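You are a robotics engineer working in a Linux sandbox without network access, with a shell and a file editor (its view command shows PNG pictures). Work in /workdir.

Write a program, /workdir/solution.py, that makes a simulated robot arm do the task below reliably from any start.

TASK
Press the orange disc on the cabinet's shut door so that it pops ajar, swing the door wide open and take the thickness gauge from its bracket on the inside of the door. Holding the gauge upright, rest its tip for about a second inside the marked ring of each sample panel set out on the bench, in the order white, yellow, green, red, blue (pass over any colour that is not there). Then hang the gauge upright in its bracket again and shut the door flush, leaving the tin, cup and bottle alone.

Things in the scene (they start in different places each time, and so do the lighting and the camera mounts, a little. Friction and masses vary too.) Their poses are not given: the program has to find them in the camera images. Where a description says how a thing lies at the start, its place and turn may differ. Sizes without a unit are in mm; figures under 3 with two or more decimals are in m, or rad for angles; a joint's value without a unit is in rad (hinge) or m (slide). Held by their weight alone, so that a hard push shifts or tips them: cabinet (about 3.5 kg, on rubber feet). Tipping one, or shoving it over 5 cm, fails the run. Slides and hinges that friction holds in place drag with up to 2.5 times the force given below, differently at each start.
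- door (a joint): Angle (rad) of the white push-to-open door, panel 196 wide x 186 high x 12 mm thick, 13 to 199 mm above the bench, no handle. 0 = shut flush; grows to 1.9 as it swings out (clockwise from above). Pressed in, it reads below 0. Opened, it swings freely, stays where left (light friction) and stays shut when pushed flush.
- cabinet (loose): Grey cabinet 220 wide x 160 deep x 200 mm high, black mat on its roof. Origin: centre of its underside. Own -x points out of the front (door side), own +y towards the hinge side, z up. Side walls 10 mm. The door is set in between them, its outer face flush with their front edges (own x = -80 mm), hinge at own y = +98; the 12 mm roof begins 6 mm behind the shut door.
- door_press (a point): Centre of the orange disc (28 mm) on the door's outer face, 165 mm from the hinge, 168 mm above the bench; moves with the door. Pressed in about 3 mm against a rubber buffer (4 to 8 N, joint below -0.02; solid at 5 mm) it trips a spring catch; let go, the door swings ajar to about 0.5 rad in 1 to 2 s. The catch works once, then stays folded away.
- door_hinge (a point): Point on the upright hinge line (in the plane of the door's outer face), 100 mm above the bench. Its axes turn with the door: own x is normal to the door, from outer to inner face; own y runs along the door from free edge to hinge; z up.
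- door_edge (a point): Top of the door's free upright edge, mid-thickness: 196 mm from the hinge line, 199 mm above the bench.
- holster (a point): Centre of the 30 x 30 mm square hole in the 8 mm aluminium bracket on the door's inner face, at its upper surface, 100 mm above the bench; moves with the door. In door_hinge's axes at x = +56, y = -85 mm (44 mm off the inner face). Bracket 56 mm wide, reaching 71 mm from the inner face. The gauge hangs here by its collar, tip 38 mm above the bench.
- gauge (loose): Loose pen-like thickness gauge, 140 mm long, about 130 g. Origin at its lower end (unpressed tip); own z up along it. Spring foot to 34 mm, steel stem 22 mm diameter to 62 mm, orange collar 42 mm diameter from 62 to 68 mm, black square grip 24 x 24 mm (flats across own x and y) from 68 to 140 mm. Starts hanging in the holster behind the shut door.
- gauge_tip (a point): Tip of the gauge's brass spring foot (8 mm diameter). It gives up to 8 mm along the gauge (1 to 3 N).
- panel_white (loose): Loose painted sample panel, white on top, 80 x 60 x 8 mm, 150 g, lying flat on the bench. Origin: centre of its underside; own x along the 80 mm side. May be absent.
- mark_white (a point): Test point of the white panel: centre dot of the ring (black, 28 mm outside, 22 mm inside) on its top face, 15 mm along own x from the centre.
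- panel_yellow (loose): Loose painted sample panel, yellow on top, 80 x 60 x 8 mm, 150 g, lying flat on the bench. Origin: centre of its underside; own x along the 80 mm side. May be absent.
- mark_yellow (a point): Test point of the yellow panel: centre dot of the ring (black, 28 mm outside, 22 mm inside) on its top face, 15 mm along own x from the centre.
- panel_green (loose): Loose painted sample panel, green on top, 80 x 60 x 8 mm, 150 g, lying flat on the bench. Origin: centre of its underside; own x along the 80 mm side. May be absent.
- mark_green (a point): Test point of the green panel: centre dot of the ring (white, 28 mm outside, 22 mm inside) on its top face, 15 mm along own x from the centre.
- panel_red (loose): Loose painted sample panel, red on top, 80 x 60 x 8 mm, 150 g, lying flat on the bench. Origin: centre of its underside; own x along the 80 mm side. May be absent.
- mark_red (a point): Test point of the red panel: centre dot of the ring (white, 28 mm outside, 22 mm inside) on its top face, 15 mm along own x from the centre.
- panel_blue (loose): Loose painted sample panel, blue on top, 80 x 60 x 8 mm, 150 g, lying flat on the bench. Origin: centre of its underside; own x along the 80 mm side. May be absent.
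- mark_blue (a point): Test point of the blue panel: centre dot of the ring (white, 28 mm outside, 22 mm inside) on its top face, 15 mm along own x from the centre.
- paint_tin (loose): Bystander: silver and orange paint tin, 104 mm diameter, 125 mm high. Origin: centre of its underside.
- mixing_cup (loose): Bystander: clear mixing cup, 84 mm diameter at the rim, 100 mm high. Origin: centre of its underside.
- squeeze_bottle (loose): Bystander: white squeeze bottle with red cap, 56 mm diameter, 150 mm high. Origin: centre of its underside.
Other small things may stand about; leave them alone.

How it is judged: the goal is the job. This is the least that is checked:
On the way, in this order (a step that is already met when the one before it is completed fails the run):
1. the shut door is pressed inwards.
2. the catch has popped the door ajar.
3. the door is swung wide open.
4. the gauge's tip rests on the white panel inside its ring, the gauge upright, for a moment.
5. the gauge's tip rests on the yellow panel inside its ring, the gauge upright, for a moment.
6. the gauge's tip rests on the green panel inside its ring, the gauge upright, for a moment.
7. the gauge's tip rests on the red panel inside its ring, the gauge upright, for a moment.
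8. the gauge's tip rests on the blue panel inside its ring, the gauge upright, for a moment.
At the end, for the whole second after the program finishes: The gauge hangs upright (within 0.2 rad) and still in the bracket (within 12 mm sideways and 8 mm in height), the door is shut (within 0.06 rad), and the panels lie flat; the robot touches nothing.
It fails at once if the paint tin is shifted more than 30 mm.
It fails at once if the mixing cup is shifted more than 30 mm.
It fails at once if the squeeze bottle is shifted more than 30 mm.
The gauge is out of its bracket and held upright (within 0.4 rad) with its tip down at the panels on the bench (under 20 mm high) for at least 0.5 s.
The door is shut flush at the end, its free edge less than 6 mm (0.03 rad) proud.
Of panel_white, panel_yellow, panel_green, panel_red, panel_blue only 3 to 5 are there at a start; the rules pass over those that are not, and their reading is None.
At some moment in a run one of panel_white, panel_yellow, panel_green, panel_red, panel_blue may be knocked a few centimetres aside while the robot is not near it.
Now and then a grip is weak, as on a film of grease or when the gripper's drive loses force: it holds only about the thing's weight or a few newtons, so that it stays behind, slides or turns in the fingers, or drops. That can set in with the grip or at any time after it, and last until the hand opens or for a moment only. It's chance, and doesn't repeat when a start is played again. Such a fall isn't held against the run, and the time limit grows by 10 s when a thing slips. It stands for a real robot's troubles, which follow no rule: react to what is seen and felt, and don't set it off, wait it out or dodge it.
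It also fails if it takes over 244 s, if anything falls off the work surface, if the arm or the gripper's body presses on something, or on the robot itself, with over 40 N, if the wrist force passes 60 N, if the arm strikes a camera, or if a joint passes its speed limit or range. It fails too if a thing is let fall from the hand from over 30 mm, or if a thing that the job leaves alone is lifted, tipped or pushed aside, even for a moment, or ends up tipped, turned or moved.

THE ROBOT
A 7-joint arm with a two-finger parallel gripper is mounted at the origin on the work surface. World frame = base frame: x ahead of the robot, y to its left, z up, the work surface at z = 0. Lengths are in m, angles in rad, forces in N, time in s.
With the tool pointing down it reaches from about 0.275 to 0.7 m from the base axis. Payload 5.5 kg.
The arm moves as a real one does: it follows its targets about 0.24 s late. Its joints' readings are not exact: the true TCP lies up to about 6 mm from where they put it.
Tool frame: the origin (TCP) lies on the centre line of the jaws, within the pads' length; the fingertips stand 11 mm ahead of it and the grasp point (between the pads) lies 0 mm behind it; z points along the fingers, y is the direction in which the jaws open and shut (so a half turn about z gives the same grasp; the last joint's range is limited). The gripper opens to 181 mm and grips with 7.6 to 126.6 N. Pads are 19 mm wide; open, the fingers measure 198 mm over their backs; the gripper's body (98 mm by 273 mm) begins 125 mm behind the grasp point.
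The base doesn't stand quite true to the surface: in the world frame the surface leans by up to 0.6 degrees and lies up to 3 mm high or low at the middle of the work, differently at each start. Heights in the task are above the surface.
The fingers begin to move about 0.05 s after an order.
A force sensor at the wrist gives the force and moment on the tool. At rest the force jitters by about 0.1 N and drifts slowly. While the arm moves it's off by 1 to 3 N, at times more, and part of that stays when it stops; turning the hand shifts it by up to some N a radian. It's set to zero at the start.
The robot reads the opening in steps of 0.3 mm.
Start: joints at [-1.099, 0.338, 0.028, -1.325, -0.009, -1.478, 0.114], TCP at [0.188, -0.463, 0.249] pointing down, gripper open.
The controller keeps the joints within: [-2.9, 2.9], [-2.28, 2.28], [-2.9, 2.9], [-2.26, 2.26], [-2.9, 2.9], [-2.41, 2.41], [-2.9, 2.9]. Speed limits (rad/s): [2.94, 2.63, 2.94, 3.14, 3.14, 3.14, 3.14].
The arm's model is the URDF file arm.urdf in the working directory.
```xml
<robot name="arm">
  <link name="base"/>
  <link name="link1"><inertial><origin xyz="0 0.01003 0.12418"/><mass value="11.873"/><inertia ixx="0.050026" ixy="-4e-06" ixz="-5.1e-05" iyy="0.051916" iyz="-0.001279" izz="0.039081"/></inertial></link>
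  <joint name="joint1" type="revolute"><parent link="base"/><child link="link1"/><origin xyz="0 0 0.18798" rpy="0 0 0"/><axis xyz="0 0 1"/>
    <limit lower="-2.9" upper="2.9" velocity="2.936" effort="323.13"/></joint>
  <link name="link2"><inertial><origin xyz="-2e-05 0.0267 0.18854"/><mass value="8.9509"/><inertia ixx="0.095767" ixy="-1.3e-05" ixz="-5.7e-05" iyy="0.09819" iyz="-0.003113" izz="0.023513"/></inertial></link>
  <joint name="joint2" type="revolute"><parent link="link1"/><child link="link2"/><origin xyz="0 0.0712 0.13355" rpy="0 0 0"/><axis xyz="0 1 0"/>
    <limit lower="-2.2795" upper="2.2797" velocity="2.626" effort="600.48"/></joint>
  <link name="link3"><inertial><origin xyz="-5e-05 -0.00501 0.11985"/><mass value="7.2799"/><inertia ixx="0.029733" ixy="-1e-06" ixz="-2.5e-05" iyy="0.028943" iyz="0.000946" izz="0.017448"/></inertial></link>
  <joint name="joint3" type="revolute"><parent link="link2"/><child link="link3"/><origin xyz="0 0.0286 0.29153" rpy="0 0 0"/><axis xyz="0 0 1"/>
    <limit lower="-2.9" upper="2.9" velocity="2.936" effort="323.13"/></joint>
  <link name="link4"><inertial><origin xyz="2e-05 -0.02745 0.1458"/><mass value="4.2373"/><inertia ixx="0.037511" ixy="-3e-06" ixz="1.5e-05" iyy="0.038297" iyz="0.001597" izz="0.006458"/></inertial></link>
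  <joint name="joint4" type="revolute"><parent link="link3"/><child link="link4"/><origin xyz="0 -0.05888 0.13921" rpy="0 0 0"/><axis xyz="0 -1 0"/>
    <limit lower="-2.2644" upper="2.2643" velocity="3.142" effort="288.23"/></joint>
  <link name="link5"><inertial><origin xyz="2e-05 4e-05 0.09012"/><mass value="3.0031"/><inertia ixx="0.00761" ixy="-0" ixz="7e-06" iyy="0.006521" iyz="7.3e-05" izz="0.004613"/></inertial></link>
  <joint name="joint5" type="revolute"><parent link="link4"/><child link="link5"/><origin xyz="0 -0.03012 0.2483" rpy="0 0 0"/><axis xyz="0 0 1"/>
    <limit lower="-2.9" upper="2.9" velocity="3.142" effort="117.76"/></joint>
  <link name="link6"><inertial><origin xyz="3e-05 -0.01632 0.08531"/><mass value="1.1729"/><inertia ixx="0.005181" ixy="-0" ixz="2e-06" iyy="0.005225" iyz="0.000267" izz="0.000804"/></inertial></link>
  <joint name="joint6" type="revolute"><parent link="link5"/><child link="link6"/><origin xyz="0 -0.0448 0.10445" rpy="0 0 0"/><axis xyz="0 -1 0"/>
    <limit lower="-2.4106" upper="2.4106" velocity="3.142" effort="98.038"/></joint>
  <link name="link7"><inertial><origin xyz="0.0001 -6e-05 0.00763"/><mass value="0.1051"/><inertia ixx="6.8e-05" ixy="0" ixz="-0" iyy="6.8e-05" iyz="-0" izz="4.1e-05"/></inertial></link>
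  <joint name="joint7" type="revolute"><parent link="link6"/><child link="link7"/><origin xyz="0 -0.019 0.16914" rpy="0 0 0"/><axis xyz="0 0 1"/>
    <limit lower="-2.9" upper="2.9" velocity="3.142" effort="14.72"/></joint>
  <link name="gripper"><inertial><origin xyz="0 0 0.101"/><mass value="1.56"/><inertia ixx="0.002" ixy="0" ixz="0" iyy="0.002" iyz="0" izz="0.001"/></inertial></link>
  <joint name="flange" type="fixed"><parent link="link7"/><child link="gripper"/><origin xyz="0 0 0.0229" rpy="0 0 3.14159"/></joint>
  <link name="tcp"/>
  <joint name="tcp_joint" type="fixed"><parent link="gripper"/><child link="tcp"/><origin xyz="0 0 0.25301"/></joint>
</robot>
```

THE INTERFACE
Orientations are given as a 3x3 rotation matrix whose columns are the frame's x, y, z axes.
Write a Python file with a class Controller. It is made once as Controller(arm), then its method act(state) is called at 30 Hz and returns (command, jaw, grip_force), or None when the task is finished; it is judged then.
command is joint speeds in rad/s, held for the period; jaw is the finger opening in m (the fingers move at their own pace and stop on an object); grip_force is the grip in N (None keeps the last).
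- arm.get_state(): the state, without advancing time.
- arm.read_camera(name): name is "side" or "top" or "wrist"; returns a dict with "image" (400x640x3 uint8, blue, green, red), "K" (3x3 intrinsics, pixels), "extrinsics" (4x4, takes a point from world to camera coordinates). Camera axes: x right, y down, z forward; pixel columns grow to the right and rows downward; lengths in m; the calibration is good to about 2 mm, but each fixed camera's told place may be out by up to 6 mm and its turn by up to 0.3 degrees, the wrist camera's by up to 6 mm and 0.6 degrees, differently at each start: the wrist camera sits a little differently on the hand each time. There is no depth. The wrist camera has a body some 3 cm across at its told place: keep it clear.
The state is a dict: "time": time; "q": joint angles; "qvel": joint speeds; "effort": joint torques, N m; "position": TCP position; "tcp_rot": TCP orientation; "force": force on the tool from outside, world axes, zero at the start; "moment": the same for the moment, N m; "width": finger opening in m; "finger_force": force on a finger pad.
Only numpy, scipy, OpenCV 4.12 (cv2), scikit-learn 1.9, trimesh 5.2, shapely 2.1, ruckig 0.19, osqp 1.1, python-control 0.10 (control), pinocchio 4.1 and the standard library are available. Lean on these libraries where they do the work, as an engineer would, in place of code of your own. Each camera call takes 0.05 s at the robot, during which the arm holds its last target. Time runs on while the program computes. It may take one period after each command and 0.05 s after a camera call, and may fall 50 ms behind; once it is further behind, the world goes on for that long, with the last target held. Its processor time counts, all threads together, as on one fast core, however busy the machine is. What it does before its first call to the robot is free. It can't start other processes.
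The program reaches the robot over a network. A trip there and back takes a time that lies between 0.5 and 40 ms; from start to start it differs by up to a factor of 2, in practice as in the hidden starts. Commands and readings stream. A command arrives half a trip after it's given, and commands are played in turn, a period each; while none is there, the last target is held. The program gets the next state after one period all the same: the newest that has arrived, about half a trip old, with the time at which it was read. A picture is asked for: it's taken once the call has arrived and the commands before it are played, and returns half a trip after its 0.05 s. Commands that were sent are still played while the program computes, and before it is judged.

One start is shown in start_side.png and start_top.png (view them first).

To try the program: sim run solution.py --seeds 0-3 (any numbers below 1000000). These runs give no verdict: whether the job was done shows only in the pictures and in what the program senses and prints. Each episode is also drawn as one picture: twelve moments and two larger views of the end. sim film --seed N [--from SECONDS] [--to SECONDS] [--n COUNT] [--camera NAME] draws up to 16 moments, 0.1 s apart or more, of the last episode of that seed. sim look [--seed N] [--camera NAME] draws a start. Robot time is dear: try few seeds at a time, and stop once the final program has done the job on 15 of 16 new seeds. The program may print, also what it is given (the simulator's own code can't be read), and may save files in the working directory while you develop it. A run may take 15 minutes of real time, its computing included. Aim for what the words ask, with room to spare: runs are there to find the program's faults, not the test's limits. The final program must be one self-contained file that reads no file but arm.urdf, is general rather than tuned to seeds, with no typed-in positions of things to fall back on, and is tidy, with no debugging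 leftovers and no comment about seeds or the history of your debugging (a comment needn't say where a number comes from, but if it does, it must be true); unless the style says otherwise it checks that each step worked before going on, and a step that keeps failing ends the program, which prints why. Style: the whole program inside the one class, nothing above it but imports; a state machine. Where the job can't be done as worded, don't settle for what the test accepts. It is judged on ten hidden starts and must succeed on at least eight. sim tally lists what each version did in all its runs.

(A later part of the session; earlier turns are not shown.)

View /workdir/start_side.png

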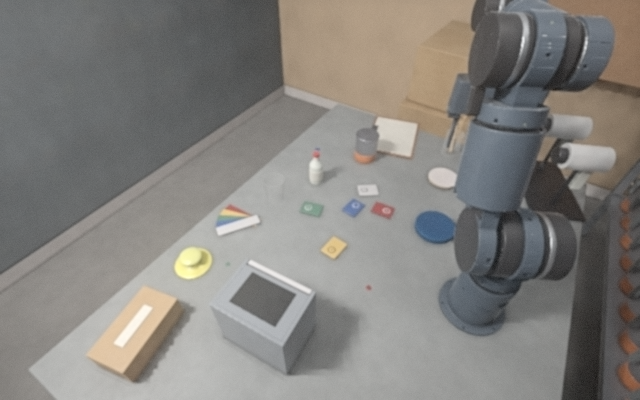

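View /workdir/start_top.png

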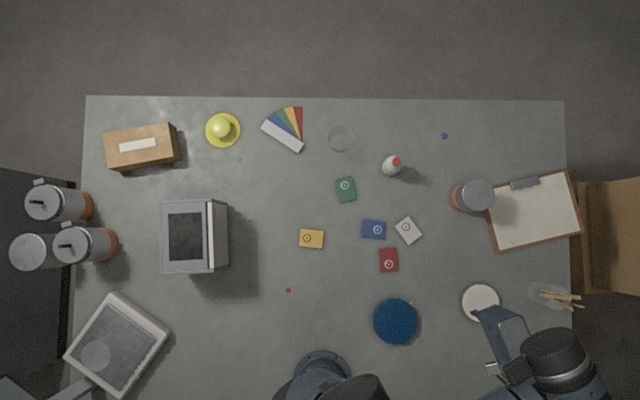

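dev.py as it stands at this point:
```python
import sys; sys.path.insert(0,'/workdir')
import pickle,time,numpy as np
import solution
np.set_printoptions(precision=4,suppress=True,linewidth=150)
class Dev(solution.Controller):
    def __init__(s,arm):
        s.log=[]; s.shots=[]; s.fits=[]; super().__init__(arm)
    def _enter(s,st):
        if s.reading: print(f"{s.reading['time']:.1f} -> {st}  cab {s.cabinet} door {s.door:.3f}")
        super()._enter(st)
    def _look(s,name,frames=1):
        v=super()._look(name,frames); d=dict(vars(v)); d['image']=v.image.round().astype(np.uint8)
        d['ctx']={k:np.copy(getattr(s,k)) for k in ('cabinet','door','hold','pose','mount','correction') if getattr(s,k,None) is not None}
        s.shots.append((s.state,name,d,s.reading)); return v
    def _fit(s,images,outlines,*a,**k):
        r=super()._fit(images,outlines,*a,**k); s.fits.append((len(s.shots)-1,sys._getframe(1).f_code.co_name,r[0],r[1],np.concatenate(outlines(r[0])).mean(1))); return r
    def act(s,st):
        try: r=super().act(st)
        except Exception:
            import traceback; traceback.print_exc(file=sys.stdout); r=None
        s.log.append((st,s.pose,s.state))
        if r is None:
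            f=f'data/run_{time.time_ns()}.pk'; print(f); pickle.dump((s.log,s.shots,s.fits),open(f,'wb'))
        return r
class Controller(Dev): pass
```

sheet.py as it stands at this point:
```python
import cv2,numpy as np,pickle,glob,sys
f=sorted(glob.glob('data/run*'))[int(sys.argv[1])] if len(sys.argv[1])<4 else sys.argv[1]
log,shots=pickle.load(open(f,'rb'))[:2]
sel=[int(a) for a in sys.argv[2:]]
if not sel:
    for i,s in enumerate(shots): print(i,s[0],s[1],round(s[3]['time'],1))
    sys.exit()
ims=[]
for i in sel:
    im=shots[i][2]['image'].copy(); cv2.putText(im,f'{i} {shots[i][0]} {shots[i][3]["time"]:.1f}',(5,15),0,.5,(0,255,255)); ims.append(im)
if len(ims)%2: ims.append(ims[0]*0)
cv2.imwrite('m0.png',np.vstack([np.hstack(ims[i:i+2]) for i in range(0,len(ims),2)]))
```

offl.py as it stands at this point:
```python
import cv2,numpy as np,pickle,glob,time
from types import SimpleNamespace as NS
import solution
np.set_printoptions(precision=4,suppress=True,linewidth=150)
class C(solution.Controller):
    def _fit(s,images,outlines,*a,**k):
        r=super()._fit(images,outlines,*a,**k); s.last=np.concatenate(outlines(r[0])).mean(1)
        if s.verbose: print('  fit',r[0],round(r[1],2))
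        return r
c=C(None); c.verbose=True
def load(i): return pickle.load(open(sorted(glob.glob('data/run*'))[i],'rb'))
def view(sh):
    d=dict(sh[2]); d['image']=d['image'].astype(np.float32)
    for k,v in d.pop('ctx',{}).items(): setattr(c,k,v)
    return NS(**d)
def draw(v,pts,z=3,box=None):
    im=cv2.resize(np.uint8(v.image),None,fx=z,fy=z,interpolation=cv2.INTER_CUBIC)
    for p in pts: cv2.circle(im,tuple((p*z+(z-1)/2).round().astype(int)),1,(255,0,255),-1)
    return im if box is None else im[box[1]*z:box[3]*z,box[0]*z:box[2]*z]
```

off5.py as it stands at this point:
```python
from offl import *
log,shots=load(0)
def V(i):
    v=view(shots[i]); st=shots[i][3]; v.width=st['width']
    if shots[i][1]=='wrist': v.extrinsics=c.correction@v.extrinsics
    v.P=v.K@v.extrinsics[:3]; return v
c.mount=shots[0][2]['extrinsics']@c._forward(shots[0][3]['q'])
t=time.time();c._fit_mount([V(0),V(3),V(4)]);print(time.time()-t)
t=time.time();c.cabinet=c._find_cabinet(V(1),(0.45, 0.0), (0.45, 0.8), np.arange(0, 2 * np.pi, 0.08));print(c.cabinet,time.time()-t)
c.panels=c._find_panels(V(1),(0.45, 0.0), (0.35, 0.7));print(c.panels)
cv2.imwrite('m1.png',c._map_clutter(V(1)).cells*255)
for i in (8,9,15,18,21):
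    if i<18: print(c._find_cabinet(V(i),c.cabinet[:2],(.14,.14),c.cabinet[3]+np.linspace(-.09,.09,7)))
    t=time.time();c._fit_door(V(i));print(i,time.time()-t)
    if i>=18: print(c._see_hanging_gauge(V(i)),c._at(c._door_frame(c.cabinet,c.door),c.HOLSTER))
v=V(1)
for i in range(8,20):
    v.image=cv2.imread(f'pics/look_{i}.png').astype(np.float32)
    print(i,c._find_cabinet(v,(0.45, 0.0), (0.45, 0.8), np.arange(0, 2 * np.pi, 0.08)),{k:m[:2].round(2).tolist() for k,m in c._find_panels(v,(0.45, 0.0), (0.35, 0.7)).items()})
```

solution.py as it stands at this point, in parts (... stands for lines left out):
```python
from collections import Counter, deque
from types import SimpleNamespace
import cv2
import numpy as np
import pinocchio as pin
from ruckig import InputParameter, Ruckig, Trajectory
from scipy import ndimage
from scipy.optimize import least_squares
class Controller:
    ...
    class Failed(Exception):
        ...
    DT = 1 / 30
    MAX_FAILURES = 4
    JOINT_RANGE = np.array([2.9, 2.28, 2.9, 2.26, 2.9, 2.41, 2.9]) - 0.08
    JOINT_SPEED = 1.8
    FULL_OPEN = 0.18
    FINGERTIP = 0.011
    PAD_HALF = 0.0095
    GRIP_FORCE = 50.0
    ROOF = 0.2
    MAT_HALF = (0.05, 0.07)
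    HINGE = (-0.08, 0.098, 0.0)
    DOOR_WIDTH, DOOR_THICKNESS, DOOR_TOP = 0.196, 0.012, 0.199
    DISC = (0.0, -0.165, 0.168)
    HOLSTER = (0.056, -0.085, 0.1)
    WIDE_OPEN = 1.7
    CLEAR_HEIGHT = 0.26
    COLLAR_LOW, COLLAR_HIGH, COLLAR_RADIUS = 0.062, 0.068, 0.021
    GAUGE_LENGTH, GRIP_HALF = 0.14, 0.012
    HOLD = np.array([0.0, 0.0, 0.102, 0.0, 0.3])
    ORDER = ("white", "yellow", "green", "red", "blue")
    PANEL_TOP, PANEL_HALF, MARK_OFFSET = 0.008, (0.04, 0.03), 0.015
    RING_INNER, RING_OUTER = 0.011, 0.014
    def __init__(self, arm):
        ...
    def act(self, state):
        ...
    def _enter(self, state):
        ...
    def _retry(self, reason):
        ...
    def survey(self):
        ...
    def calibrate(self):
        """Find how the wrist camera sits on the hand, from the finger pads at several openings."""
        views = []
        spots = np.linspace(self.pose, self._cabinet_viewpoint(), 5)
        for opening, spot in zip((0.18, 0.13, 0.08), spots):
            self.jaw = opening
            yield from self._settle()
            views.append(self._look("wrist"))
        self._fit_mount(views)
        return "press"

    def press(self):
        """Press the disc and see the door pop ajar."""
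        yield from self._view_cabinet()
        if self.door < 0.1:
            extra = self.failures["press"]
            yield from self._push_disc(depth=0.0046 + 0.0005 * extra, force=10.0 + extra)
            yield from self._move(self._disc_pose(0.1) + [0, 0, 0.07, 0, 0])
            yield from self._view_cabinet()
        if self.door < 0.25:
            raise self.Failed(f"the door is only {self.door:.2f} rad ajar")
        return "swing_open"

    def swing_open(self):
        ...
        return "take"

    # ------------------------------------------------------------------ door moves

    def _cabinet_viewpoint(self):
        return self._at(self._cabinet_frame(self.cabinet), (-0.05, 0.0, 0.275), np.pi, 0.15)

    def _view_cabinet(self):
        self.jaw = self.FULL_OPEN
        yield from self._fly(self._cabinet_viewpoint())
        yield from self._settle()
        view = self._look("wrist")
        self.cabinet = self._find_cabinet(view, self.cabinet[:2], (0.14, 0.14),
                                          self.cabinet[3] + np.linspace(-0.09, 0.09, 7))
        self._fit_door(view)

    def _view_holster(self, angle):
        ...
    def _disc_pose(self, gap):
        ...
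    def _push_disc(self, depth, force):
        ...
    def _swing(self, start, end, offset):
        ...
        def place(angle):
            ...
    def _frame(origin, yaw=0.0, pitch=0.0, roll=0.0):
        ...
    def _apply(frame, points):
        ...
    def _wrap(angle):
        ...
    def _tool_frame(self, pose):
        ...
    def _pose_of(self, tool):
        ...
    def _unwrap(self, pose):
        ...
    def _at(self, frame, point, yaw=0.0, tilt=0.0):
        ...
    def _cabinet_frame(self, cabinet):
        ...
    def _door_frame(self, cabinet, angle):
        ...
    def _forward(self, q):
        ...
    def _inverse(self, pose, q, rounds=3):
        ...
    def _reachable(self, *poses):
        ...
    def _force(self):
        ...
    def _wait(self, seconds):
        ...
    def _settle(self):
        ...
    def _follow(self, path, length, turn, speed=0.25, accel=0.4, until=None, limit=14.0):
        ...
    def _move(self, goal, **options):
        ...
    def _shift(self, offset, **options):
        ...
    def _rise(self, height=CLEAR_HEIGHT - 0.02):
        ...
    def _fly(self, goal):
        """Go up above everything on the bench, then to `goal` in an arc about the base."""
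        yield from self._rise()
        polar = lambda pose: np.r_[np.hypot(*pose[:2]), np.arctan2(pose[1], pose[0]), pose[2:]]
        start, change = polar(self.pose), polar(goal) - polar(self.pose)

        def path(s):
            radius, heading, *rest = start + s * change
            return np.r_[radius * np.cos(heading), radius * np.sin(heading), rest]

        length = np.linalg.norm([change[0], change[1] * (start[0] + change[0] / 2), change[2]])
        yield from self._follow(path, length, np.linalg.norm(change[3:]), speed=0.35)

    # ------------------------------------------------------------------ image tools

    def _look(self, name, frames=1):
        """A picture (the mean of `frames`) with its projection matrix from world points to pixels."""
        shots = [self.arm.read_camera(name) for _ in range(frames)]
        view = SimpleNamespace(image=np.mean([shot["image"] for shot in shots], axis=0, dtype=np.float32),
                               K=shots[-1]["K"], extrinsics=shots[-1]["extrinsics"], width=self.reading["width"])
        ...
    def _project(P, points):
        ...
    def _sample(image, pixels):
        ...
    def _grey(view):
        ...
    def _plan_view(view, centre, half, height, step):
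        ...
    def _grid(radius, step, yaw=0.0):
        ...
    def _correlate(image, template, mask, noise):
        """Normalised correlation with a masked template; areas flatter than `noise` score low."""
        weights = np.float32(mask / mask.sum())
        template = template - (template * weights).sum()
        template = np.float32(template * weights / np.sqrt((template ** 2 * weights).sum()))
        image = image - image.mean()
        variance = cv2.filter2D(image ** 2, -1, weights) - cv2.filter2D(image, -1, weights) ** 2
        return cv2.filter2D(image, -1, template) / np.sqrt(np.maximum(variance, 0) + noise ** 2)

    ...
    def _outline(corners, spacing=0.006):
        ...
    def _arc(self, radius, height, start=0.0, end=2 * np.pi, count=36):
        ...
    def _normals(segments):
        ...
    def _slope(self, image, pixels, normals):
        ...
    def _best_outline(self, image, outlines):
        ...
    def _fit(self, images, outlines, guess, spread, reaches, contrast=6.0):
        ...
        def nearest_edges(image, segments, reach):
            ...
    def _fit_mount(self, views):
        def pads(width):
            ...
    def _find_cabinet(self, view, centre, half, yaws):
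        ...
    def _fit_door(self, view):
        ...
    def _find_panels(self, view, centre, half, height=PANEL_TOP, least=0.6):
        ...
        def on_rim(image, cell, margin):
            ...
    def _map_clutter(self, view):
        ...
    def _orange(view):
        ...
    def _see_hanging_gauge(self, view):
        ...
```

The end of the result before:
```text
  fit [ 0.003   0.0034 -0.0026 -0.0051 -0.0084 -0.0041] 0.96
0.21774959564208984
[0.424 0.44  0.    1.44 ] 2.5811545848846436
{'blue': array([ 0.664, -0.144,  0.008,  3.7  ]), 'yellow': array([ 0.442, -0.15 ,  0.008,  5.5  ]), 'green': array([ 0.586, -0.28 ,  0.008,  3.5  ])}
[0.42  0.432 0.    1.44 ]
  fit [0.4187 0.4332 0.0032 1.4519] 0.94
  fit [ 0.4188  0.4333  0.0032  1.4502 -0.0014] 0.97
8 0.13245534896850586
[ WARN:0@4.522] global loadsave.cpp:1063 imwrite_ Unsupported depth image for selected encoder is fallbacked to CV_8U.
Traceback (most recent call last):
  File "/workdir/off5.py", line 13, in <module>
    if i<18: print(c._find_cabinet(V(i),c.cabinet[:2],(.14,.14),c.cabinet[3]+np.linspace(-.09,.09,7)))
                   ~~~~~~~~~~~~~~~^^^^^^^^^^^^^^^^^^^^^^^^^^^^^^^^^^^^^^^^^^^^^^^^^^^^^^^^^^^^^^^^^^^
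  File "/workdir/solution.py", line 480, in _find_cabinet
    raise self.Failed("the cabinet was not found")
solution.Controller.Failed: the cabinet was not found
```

```bash
cd /workdir; python - <<'E'
s=open('solution.py').read()
s=s.replace("(-0.05, 0.0, 0.275), np.pi, 0.15)","(-0.055, 0.0, 0.29), np.pi, 0.1)")
s=s.replace('''        view = self._look("wrist")
        self.cabinet = self._find_cabinet(view, self.cabinet[:2], (0.14, 0.14),
                                          self.cabinet[3] + np.linspace(-0.09, 0.09, 7))
        self._fit_door(view)
''','''        view = self._look("wrist")
        if self.state == "press":
            self.cabinet = self._find_cabinet(view, self.cabinet[:2], (0.14, 0.14),
                                              self.cabinet[3] + np.linspace(-0.09, 0.09, 7))
        self._fit_door(view)
''')
s=s.replace('''        views = []
        spots = np.linspace(self.pose, self._cabinet_viewpoint(), 5)
        for opening, spot in zip((0.18, 0.13, 0.08), spots):
            self.jaw = opening
            yield from self._settle()
''','''        views = []
        for opening, heading in ((0.18, 0.0), (0.13, 0.6), (0.08, 0.6)):
            self.jaw = opening
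            yield from self._fly(self.pose + heading * (self._cabinet_viewpoint() - self.pose))
            yield from self._settle()
''')
s=s.replace("for opening, heading in","for opening, onward in").replace("self.pose + heading * (","self.pose + onward * (")
s=s.replace('''            yield from self._fly(self.pose + onward * (self._cabinet_viewpoint() - self.pose))
''','''            yield from self._fly(self._between(self.pose, self._cabinet_viewpoint(), onward))
''')
a=s.index("        polar = lambda pose"); b=s.index("    # ------------------------------------------------------------------ image tools")
s=s[:a]+'''        path = lambda s, start=self.pose: self._between(start, goal, s)
        length = 2 * np.linalg.norm(np.diff([path(0)[:3], path(0.5)[:3], path(1)[:3]], axis=0), axis=1).max()
        yield from self._follow(path, length, np.linalg.norm(goal[3:] - self.pose[3:]), speed=0.35)

    @staticmethod
    def _between(start, goal, share):
        polar = lambda pose: np.r_[np.hypot(*pose[:2]), np.arctan2(pose[1], pose[0]), pose[2:]]
        radius, heading, *rest = polar(start) + share * (polar(goal) - polar(start))
        return np.r_[radius * np.cos(heading), radius * np.sin(heading), rest]

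'''+s[b:]
s=s.replace("        image = image - image.mean()\n","        image = np.float32(image - image.mean())\n")
open('solution.py','w').write(s)
E
sed -i 's/if i<18: print/if i in (8,15): print/' off5.py; python off5.py
```

```text
  fit [ 0.003   0.0034 -0.0026 -0.0051 -0.0084 -0.0041] 0.96
0.16538691520690918
[0.424 0.44  0.    1.44 ] 2.009918212890625
{'blue': array([ 0.664, -0.144,  0.008,  3.7  ]), 'yellow': array([ 0.442, -0.15 ,  0.008,  5.5  ]), 'green': array([ 0.586, -0.28 ,  0.008,  3.5  ])}
[0.42  0.432 0.    1.44 ]
  fit [0.4187 0.4332 0.0032 1.4519] 0.94
  fit [ 0.4188  0.4333  0.0032  1.4502 -0.0014] 0.97
8 0.11960840225219727
  fit [0.4192 0.4336 0.003  1.4503] 0.67
  fit [ 0.4192  0.4336  0.0029  1.4497 -0.0005] 0.86
9 0.10717511177062988
[0.5592 0.5736 0.     1.5397]
  fit [0.4186 0.4332 0.0029 1.4529] 1.0
  fit [0.4186 0.4333 0.0027 1.4513 0.5051] 0.87
15 0.09909486770629883
  fit [0.4187 0.4332 0.0028 1.4481] 0.74
  fit [0.4187 0.4333 0.0027 1.4487 1.6792] 0.72
18 0.10211014747619629
  fit [ 0.3471  0.2699  0.0406 -0.2305] 0.97
[ 0.3471  0.2699  0.0406 -0.0305] [ 0.3468  0.2703  0.1027 -0.2305  0.    ]
  fit [0.418  0.4333 0.0036 1.4519] 0.66
  fit [0.418  0.4333 0.0035 1.4517 1.6772] 0.57
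21 0.12221717834472656
  fit [ 0.348   0.2698  0.0415 -0.2256] 0.97
[ 0.348   0.2698  0.0415 -0.0256] [ 0.3468  0.2702  0.1035 -0.2256  0.    ]
8 [0.436 0.452 0.    1.84 ] {'blue': [0.37, -0.22], 'red': [0.7, -0.14], 'white': [0.56, -0.11]}
9 [0.56  0.344 0.    1.44 ] {'green': [0.47, -0.15], 'yellow': [0.65, -0.13], 'blue': [0.56, -0.0], 'white': [0.44, -0.39]}
10 [0.496 0.32  0.    1.68 ] {'green': [0.44, -0.22], 'white': [0.57, -0.04], 'blue': [0.66, -0.1], 'red': [0.56, -0.38]}
11 [0.512 0.4   0.    1.44 ] {'blue': [0.56, -0.07], 'yellow': [0.39, -0.39], 'white': [0.54, -0.3], 'red': [0.58, 0.03], 'green': [0.43, -0.22]}
12 [0.472 0.436 0.    1.6  ] {'green': [0.61, -0.01], 'yellow': [0.5, -0.14], 'blue': [0.68, -0.21]}
13 [0.496 0.32  0.    1.6  ] {'blue': [0.42, -0.08], 'green': [0.55, -0.02], 'white': [0.51, -0.19], 'yellow': [0.48, -0.29], 'red': [0.66, -0.15]}
14 [0.504 0.388 0.    1.52 ] {'yellow': [0.55, -0.3], 'blue': [0.42, -0.28], 'green': [0.67, -0.13]}
15 [0.548 0.3   0.    1.76 ] {'green': [0.45, -0.3], 'white': [0.44, -0.43], 'red': [0.7, 0.06], 'blue': [0.6, -0.29]}
16 [0.548 0.292 0.    1.76 ] {'yellow': [0.51, -0.02], 'green': [0.64, -0.08], 'white': [0.35, -0.26], 'red': [0.59, -0.28]}
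17 [0.508 0.416 0.    1.52 ] {'green': [0.47, -0.23], 'red': [0.52, -0.12], 'yellow': [0.69, 0.0], 'blue': [0.59, -0.21]}
18 [0.536 0.236 0.    1.44 ] {'white': [0.6, -0.33], 'green': [0.42, -0.34], 'blue': [0.39, -0.22]}
19 [0.452 0.324 0.    1.52 ] {'yellow': [0.42, -0.2], 'blue': [0.55, -0.2], 'green': [0.53, -0.09], 'white': [0.57, 0.07], 'red': [0.65, -0.09]}
[ WARN:0@3.470] global loadsave.cpp:1063 imwrite_ Unsupported depth image for selected encoder is fallbacked to CV_8U.
```

```bash
cd /workdir; python - <<'E'
s=open('solution.py').read()
s=s.replace('''        if self.state == "press":
''','''        if first:
''').replace("def _view_cabinet(self):","def _view_cabinet(self, first=False):")
s=s.replace('''        self._fit_mount(views)
''','''        self._fit_mount(views)
        yield from self._view_cabinet(first=True)
''').replace('''pop ajar."""
        yield from self._view_cabinet()
''','''pop ajar."""
        if self.failures["press"]:
            yield from self._view_cabinet()
''')
open('solution.py','w').write(s)
E
cat > ex2.py <<'E'
import sys; sys.path.insert(0,'/workdir')
from dev import *
class Controller(Dev):
    def hp(s,tip,yaw): return s._at(s._frame(tip,yaw),s.hold[:3],0,s.hold[4])
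    def pic(s):
        yield from s._settle(); return s._look('wrist')
    def take(s):
        v=s._look('wrist'); g=s._see_hanging_gauge(v); print('gauge',g,s._at(s._door_frame(s.cabinet,s.door),s.HOLSTER))
        s.hold=s.HOLD.copy(); s.jaw=.06; up=np.array([0,0,1.])
        yield from s._move(s.hp(g[:3]+.07*up,g[3])); yield from s._move(s.hp(g[:3],g[3]),speed=.06); yield from s.pic()
        s.jaw=0; yield from s._wait(.5); yield from s.pic(); print(s.reading['width'],s.reading['finger_force'],s._force())
        yield from s._shift(.015*up,speed=.03); yield from s.pic()
        yield from s._shift(.065*up,speed=.05); yield from s.pic()
        out=s._door_frame(s.cabinet,s.door)[:3,0]
        yield from s._shift(.07*out); yield from s.pic(); home=s.pose.copy()
        for c in s.todo[:3]:
            m=s.panels[c]; yaw=np.arctan2(m[1],m[0])-1.5
            yield from s._move(s.hp(m[:3]+.1*up,yaw)); yield from s._move(s.hp(m[:3]+.03*up,yaw)); v=yield from s.pic()
            f=s._find_panels(v,m,(.1,.1)); print(c,m,f)
            if c in f:
                m=f[c]; yield from s._move(s.hp(m[:3]+.02*up,yaw)); yield from s._settle(); f0=s._force()
                yield from s._move(s.hp(m[:3]-.012*up,yaw),speed=.008,until=lambda:s._force()[2]-f0[2]>1.8); yield from s.pic(); print(s.reading['time'],s._force()-f0,s.pose)
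            yield from s._shift(.09*up)
        yield from s._move(home); v=yield from s.pic(); s._fit_door(v); print(s.cabinet,s.door)
        yield from s._move(s.hp(g[:3]+.08*up,g[3])); yield from s.pic(); f0=s._force()
        yield from s._move(s.hp(g[:3]+.006*up,g[3]),speed=.02,limit=5)
        yield from s._move(s.hp(g[:3]-.003*up,g[3]),speed=.004,until=lambda:s._force()[2]-f0[2]>2); yield from s.pic(); print(s.reading['time'],s._force()-f0,s.pose-s.hp(g[:3],g[3]))
        s.jaw=.06; yield from s.pic(); yield from s._shift(.08*up)
        s.hold=np.array([0,0,.11,0,.8]); yaw=g[3]
        # steep grip only if the body clears the cabinet: raise the grip point
        s.hold[2]=.125; s.hold[4]=.6
        yield from s._move(s.hp(g[:3]+.06*up,yaw)); yield from s._move(s.hp(g[:3],yaw),speed=.05,limit=6); s.jaw=0; yield from s._wait(.5); yield from s.pic()
        yield from s._shift(.08*up,speed=.05); yield from s.pic(); yield from s._shift(.06*out)
        spot=np.array([.5,0.,.1]); yield from s._move(s.hp(spot,-1.4)); yield from s.pic()
        yield from s._move(s.hp(spot-.098*up,-1.4),speed=.05,until=lambda:0); yield from s.pic()
        s.jaw=.1; yield from s._wait(1); yield from s.pic(); yield from s._shift(.1*up)
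        yield from s._move(np.array([.48,0,.22,0,0])); yield from s.pic()
        yield from s._move(np.array([.48,0,.15,-1,0])); yield from s.pic(); s._look('top')
E
sim run ex2.py --seeds 3; python sheet.py -1
```

```text
seed 3: ran (78.78 s, 0.41 s of it while the program computed)
  peaks (forces smoothed over 0.04 s; joint_speed as a share of its limit): {'wrist_N': 8.57, 'joint_speed': 0.31}
  printed:
    0.1 -> calibrate  cab [0.464 0.348 0.    1.68 ] door 0.000
    9.4 -> press  cab [ 0.4636  0.3479 -0.0038  1.6793] door -0.000
    20.4 -> swing_open  cab [ 0.4636  0.3481 -0.0042  1.6786] door 0.507
    33.2 -> take  cab [ 0.4621  0.3473 -0.0046  1.6799] door 1.683
    gauge [ 0.4303  0.172   0.0335 -0.1632] [ 0.4291  0.1719  0.0954 -0.0032  0.    ]
    0.023674 49.738245606422424 [ 0.699  -0.5549  8.3627]
    white [ 0.544 -0.018  0.008  0.6  ] {'blue': array([ 0.618, -0.01 ,  0.008,  2.3  ]), 'white': array([ 0.542, -0.018,  0.008,  0.4  ])}
    51.8833 [ 0.0198 -0.0587  2.4091] [ 0.542  -0.018   0.0996 -1.5331  0.3   ]
    green [ 0.42  -0.198  0.008  5.5  ] {'green': array([ 0.416, -0.198,  0.008,  5.4  ])}
    62.125 [-0.2159 -0.3598  2.1271] [ 0.416  -0.198   0.0993 -1.9405  0.3   ]
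    red [ 0.544 -0.362  0.008  2.2  ] {'red': array([ 0.538, -0.362,  0.008,  2.2  ])}
    72.3333 [-0.525 -0.449  2.573] [ 0.538  -0.362   0.0985 -2.0872  0.3   ]
    77.3 s, take: the cabinet and its door were not made out; trying again
    77.3 -> take  cab [ 0.4621  0.3473 -0.0046  1.6799] door 1.683
    gauge None [ 0.4291  0.1719  0.0954 -0.0032  0.    ]
    Traceback (most recent call last):
      File "/workdir/dev.py", line 18, in act
        try: r=super().act(st)
               ~~~~~~~~~~~^^^^
      File "/workdir/solution.py", line 73, in act
        speeds = next(self.steps)
      File "/workdir/ex2.py", line 10, in take
        yield from s._move(s.hp(g[:3]+.07*up,g[3])); yield from s._move(s.hp(g[:3],g[3]),speed=.06); yield from s.pic()
                                ~^^^^
    TypeError: 'NoneType' object is not subscriptable
    data/run_1799217883008506430.pk
seed 3 drawn, picture: /workdir/pics/film_4_3.png
1 run
0 survey top 0.1
1 calibrate wrist 1.2
2 calibrate wrist 4.6
3 calibrate wrist 7.2
4 calibrate wrist 9.4
5 press wrist 20.4
6 swing_open wrist 33.2
7 take wrist 33.2
8 take wrist 36.3
9 take wrist 37.2
10 take wrist 38.5
11 take wrist 40.7
12 take wrist 42.6
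13 take wrist 46.5
14 take wrist 51.9
15 take wrist 56.5
16 take wrist 62.1
17 take wrist 66.6
18 take wrist 72.3
19 take wrist 77.3
20 take wrist 77.3
```

```bash
cd /workdir; python sheet.py -1 5 9 11 12 13 14 18 19; cat > off6.py <<'E'
from offl import *
log,shots,fits=load(-1)
r=lambda i:cv2.resize(shots[i][2]['image'][130:300,270:380],None,fx=4,fy=4,interpolation=cv2.INTER_CUBIC)
cv2.imwrite('m1.png',np.vstack([np.hstack([r(i) for i in x]) for x in ((12,13,14),(15,17,18))]))
for f in fits: print(f[0],f[1],f[2],round(f[3],2))
for l in log:
    if 35.9<l[0]['time']<38.6: print(round(l[0]['time'],2),l[0]['force'].round(1),l[0]['position'],round(l[0]['width'],4))
E
python off6.py
```

View /workdir/m0.png

View /workdir/m1.png

```text
3 _fit_mount [ 0.0003  0.0009 -0.0042 -0.0023 -0.0029 -0.0016] 0.91
4 _fit_door [ 0.4636  0.3479 -0.0038  1.6794] 1.0
4 _fit_door [ 0.4636  0.3479 -0.0038  1.6793 -0.0003] 1.0
5 _fit_door [ 0.4636  0.348  -0.004   1.6793] 1.0
5 _fit_door [ 0.4636  0.3481 -0.0042  1.6786  0.5069] 1.0
6 _fit_door [ 0.4622  0.3472 -0.0045  1.6787] 0.62
6 _fit_door [ 0.4621  0.3473 -0.0046  1.6799  1.6832] 0.62
7 _see_hanging_gauge [ 0.4303  0.172   0.0335 -0.1632] 1.0
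19 _fit_door [ 0.4622  0.3472 -0.0033  1.6806] 0.33
19 _fit_door [ 0.4621  0.3475 -0.0035  1.6785 -0.0011] 0.31
20 _see_hanging_gauge [ 0.4339  0.1765  0.0334 -0.0032] 0.33
35.93 [-0.9  0.7  0.2] [0.4302 0.1725 0.1385] 0.0601
35.97 [-1.   0.2 -0. ] [0.4302 0.1725 0.1378] 0.0601
36.0 [-0.4  0.6  0.3] [0.4303 0.1725 0.1373] 0.0601
36.03 [-0.7  0.3  0. ] [0.4303 0.1725 0.1369] 0.0601
36.07 [-0.6  0.3  0.2] [0.4304 0.1726 0.1367] 0.0601
36.1 [-0.7  0.4 -0.1] [0.4305 0.1726 0.1365] 0.0601
36.13 [-0.8  0.7  0.2] [0.4306 0.1726 0.1364] 0.0601
36.17 [-0.9  0.1  0. ] [0.4307 0.1724 0.1363] 0.0601
36.2 [-0.6  0.5  0.1] [0.4307 0.1722 0.1363] 0.0601
36.23 [-0.7  0.1  0.1] [0.4307 0.1721 0.1362] 0.0601
36.27 [-0.5  0.2  0. ] [0.4308 0.1721 0.1361] 0.0601
36.3 [-0.6  0.4  0.2] [0.4308 0.1721 0.1361] 0.0601
36.33 [-0.8  0.3  0.1] [0.4308 0.172  0.1361] 0.0601
36.43 [-1.1  0.3  0.1] [0.4308 0.172  0.1361] 0.0601
36.47 [-0.9 -0.2  0.1] [0.4308 0.172  0.1361] 0.0601
36.5 [-0.9  0.3  0.4] [0.4308 0.172  0.1361] 0.0575
36.53 [-0.8  0.2 -0. ] [0.4308 0.1719 0.136 ] 0.0527
36.57 [-1.   0.3  0.5] [0.4308 0.1719 0.136 ] 0.0466
36.6 [-0.8  0.2  0.1] [0.4308 0.1719 0.136 ] 0.0399
36.63 [-0.6  0.2  0.4] [0.4308 0.1719 0.136 ] 0.033
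36.67 [-1.   0.2  0.4] [0.4308 0.1719 0.136 ] 0.0258
36.7 [-0.8  0.3  3. ] [0.4308 0.1719 0.1359] 0.0237
36.73 [ 0.2 -0.3  6.1] [0.4308 0.1718 0.1358] 0.0237
36.77 [ 0.7 -0.4  7.9] [0.4308 0.1718 0.1358] 0.0237
36.8 [ 0.8 -0.7  8.4] [0.4307 0.1718 0.1358] 0.0237
36.83 [ 0.6 -0.7  8.7] [0.4308 0.1718 0.1358] 0.0237
36.87 [ 0.5 -0.6  8.5] [0.4308 0.1718 0.1358] 0.0237
36.9 [ 0.4 -0.8  8.3] [0.4308 0.1718 0.1358] 0.0237
36.93 [ 0.5 -0.7  8.6] [0.4308 0.1718 0.1358] 0.0237
36.97 [ 0.8 -0.7  8.5] [0.4308 0.1718 0.1358] 0.0237
37.0 [ 0.4 -0.7  8.3] [0.4307 0.1718 0.1358] 0.0237
37.03 [ 0.7 -0.5  8.6] [0.4308 0.1718 0.1358] 0.0237
37.07 [ 0.3 -0.9  8.4] [0.4308 0.1718 0.1358] 0.0237
37.1 [ 0.7 -0.6  8.4] [0.4308 0.1718 0.1358] 0.0237
37.13 [ 0.8 -0.6  8.5] [0.4307 0.1718 0.1358] 0.0237
37.17 [ 0.6 -0.6  8.4] [0.4308 0.1718 0.1358] 0.0237
37.2 [ 0.8 -0.4  8.3] [0.4308 0.1718 0.1358] 0.0237
37.23 [ 0.6 -0.6  8.2] [0.4308 0.1718 0.1358] 0.0237
37.34 [ 0.5 -0.8  8.5] [0.4307 0.1718 0.1358] 0.0237
37.38 [ 0.7 -0.6  8.4] [0.4308 0.1718 0.1358] 0.0237
37.41 [ 0.7 -0.5  8.5] [0.4307 0.1719 0.1358] 0.0237
37.44 [ 0.7 -0.7  8.5] [0.4308 0.1718 0.1358] 0.0237
37.48 [ 0.7 -0.7  8.6] [0.4307 0.1718 0.1358] 0.0237
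37.51 [ 0.7 -0.6  8.4] [0.4307 0.1718 0.1358] 0.0237
37.54 [ 0.7 -0.7  8.5] [0.4307 0.1718 0.1358] 0.0237
37.58 [ 0.7 -0.7  8.5] [0.4308 0.1718 0.1358] 0.0237
37.61 [ 0.6 -0.7  8.4] [0.4308 0.1718 0.1358] 0.0237
37.64 [ 0.8 -0.6  8.4] [0.4308 0.1719 0.1358] 0.0237
37.67 [ 0.7 -0.6  8.3] [0.4308 0.1718 0.1358] 0.0237
37.71 [ 0.6 -0.6  8.4] [0.4307 0.1718 0.1358] 0.0237
37.74 [1.8 0.  6.2] [0.4306 0.1718 0.1358] 0.0237
37.77 [-0.1  0.6  0.9] [0.43   0.1716 0.136 ] 0.0237
37.81 [-0.3  0.5 -1. ] [0.4291 0.1713 0.1362] 0.0237
37.84 [-1.4 -0.1 -1.6] [0.428  0.1708 0.1366] 0.0237
37.88 [-1.6 -0.4 -1.8] [0.4273 0.1705 0.1372] 0.0237
37.91 [-0.8  0.3 -1.8] [0.4272 0.1705 0.138 ] 0.0237
37.94 [-0.6  0.3 -2. ] [0.4275 0.1706 0.1391] 0.0237
37.98 [-0.4  0.8 -2.2] [0.428  0.1708 0.1403] 0.0237
38.01 [-0.2  0.1 -1.4] [0.4285 0.171  0.1417] 0.0237
38.04 [-0.2  0.3 -0.9] [0.429  0.1712 0.1431] 0.0237
38.08 [-0.2  0.3 -1.3] [0.4294 0.1713 0.1446] 0.0237
38.11 [-0.6  0.3 -1.5] [0.4298 0.1714 0.1459] 0.0237
38.14 [-0.7  0.4 -1.8] [0.4301 0.1715 0.147 ] 0.0237
38.17 [-0.4  0.3 -1.3] [0.4303 0.1715 0.148 ] 0.0237
38.21 [-0.1  0.1 -1.2] [0.4305 0.1717 0.1487] 0.0237
38.24 [-0.9  0.  -1.2] [0.4305 0.1717 0.1493] 0.0237
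38.27 [-0.8  0.1 -1.2] [0.4306 0.1717 0.1497] 0.0237
38.31 [-0.8  0.4 -1.3] [0.4306 0.1717 0.1499] 0.0237
38.34 [-1.   0.2 -1.5] [0.4306 0.1717 0.1501] 0.0237
38.38 [-0.8  0.1 -1.5] [0.4306 0.1717 0.1502] 0.0237
38.41 [-0.9  0.5 -1.4] [0.4306 0.1716 0.1503] 0.0237
38.44 [-0.8 -0.  -1.4] [0.4306 0.1716 0.1503] 0.0237
38.48 [-0.5  0.2 -1.4] [0.4306 0.1716 0.1504] 0.0237
38.51 [-0.5 -0.1 -1.5] [0.4306 0.1717 0.1504] 0.0237
38.54 [-0.6  0.1 -1.5] [0.4306 0.1717 0.1505] 0.0237
```

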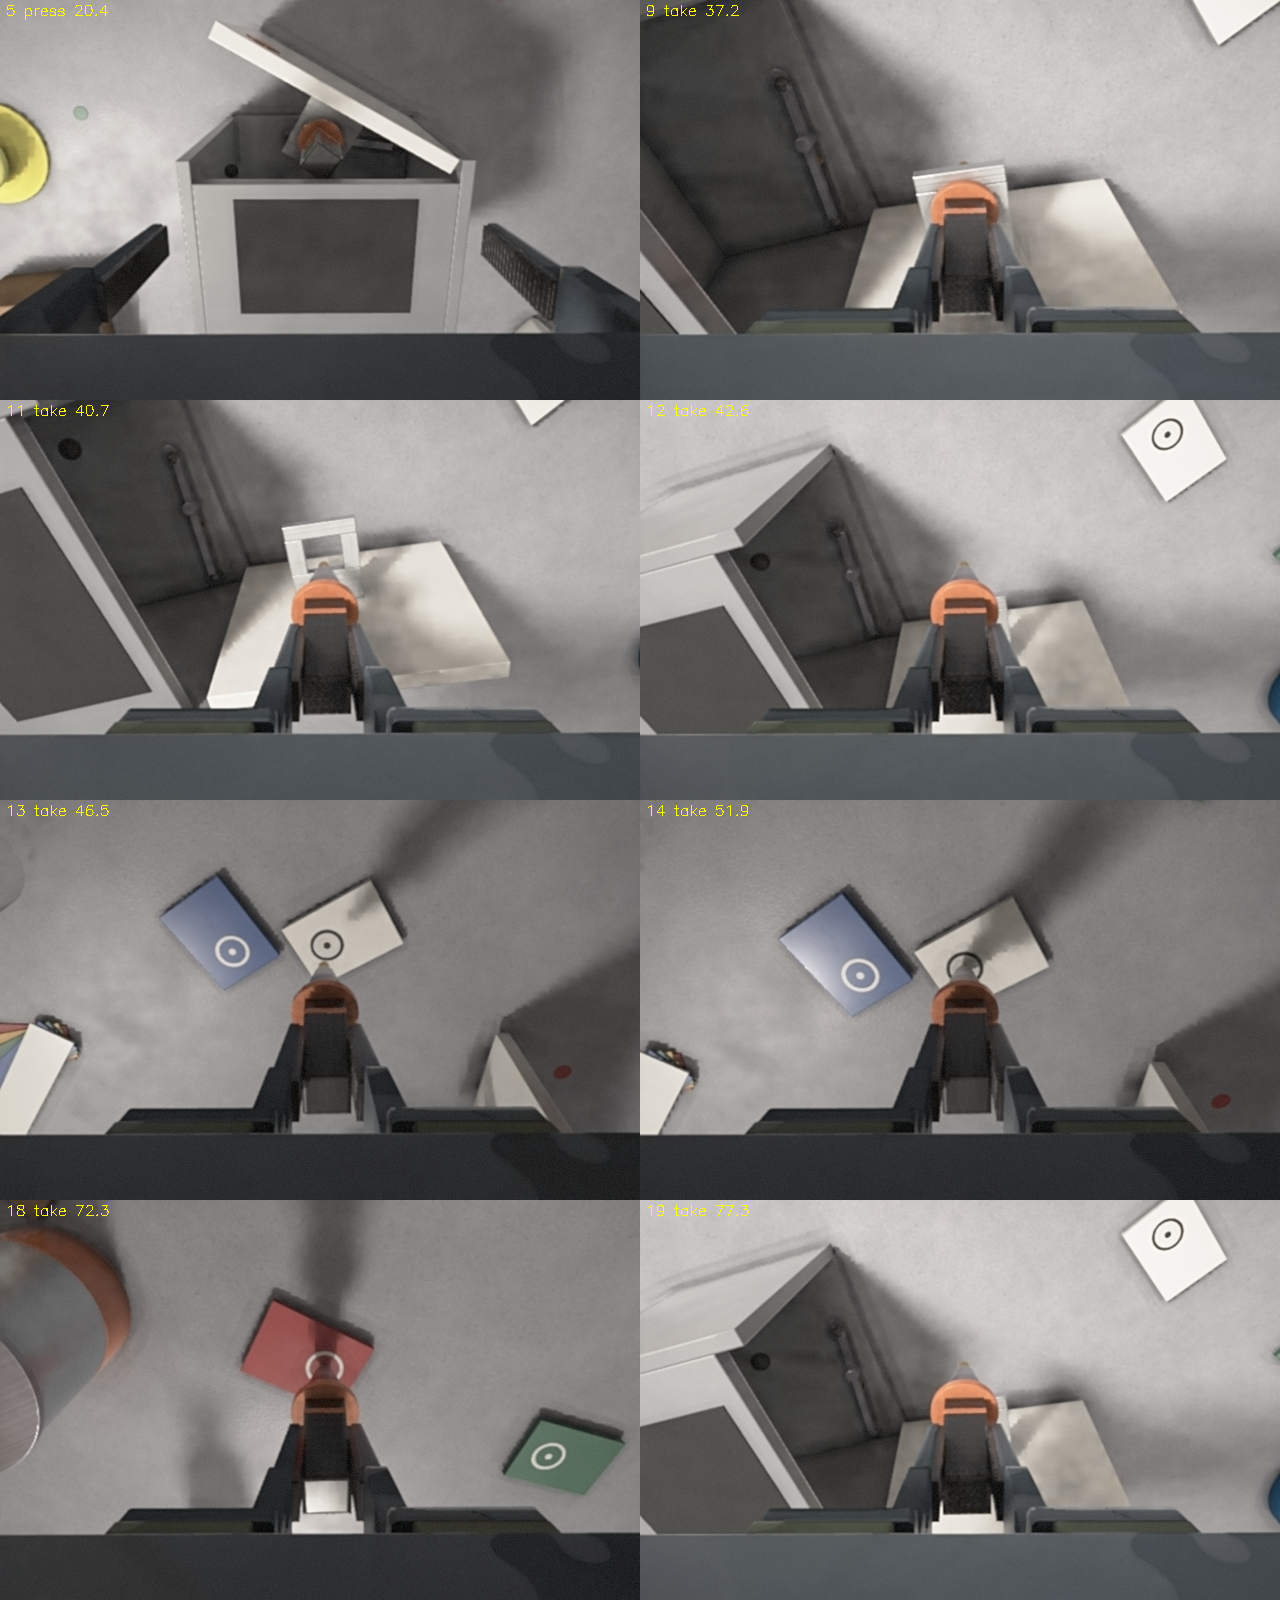

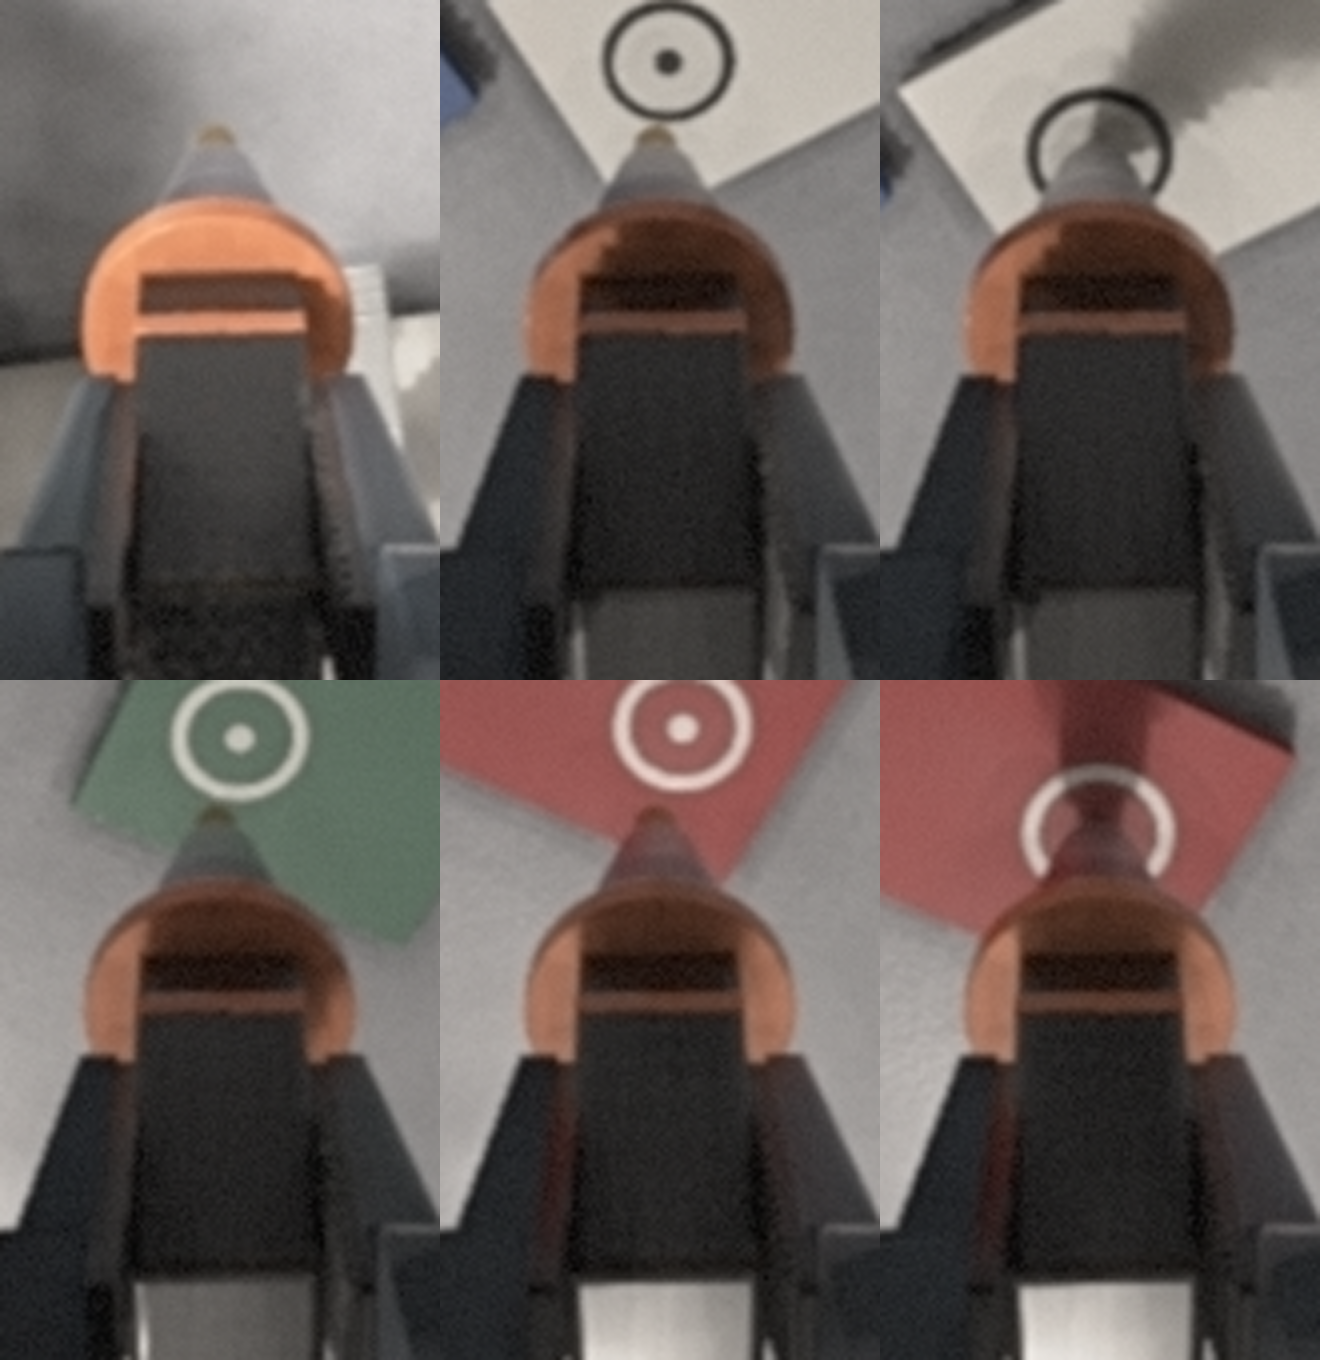

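```bash
cd /workdir; cat > off7.py <<'E'
from offl import *
log,shots,fits=load(1)
v=view(shots[13]); v2=view(shots[12])
P=v.K@(c.correction@c.mount@np.linalg.inv(c._tool_frame(c.HOLD)))[:3]
o=c._orange(v2); g=v.image.mean(2)
for z in np.r_[np.arange(66,92,1.),np.arange(134,146)]:
    p=c._project(P,np.array([[[.012,y,z/1e3] for y in (-.005,0,.005)]])); print(z,p[0,1].round(1),c._sample(o,p).mean().round(1),c._sample(c._grey(view(shots[18])),p).mean().round())
pts=[c._project(P,c._arc(r,z,2,-2,24)).mean(1) for r,z in ((.004,0.001),(.011,.034),(.021,.062),(.021,.068))]
cv2.imwrite('m0.png',np.hstack([draw(view(shots[i]),np.concatenate(pts),8,(285,150,365,250)) for i in (13,15)]))
E
python off7.py
```

View /workdir/m0.png

```text
66.0 [324.7 193. ] 31.7 47.0
67.0 [324.7 193.9] 31.4 45.0
68.0 [324.7 194.7] 30.8 44.0
69.0 [324.7 195.6] 30.1 42.0
70.0 [324.7 196.4] 29.8 40.0
71.0 [324.8 197.3] 30.2 36.0
72.0 [324.8 198.2] 30.5 30.0
73.0 [324.8 199. ] 29.8 25.0
74.0 [324.8 199.9] 27.5 22.0
75.0 [324.8 200.8] 24.8 23.0
76.0 [324.9 201.7] 22.9 24.0
77.0 [324.9 202.6] 22.2 25.0
78.0 [324.9 203.5] 22.4 26.0
79.0 [324.9 204.4] 23.8 26.0
80.0 [324.9 205.3] 26.0 26.0
81.0 [325.  206.2] 28.1 30.0
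82.0 [325.  207.2] 28.7 40.0
83.0 [325.  208.1] 27.9 54.0
84.0 [325. 209.] 27.7 63.0
85.0 [325. 210.] 27.7 66.0
86.0 [325.1 210.9] 27.1 63.0
87.0 [325.1 211.9] 26.1 54.0
88.0 [325.1 212.9] 25.0 42.0
89.0 [325.1 213.8] 22.2 33.0
90.0 [325.1 214.8] 16.6 30.0
91.0 [325.2 215.8] 10.7 31.0
134.0 [326.3 266. ] 1.8 33.0
135.0 [326.3 267.3] 1.7 33.0
136.0 [326.3 268.7] 1.5 33.0
137.0 [326.3 270.1] 1.5 32.0
138.0 [326.4 271.5] 1.6 32.0
139.0 [326.4 273. ] 2.1 32.0
140.0 [326.4 274.4] 2.9 30.0
141.0 [326.5 275.9] 3.5 27.0
142.0 [326.5 277.3] 3.2 31.0
143.0 [326.5 278.8] 2.5 50.0
144.0 [326.6 280.3] 1.8 99.0
145.0 [326.6 281.8] 1.4 153.0
```

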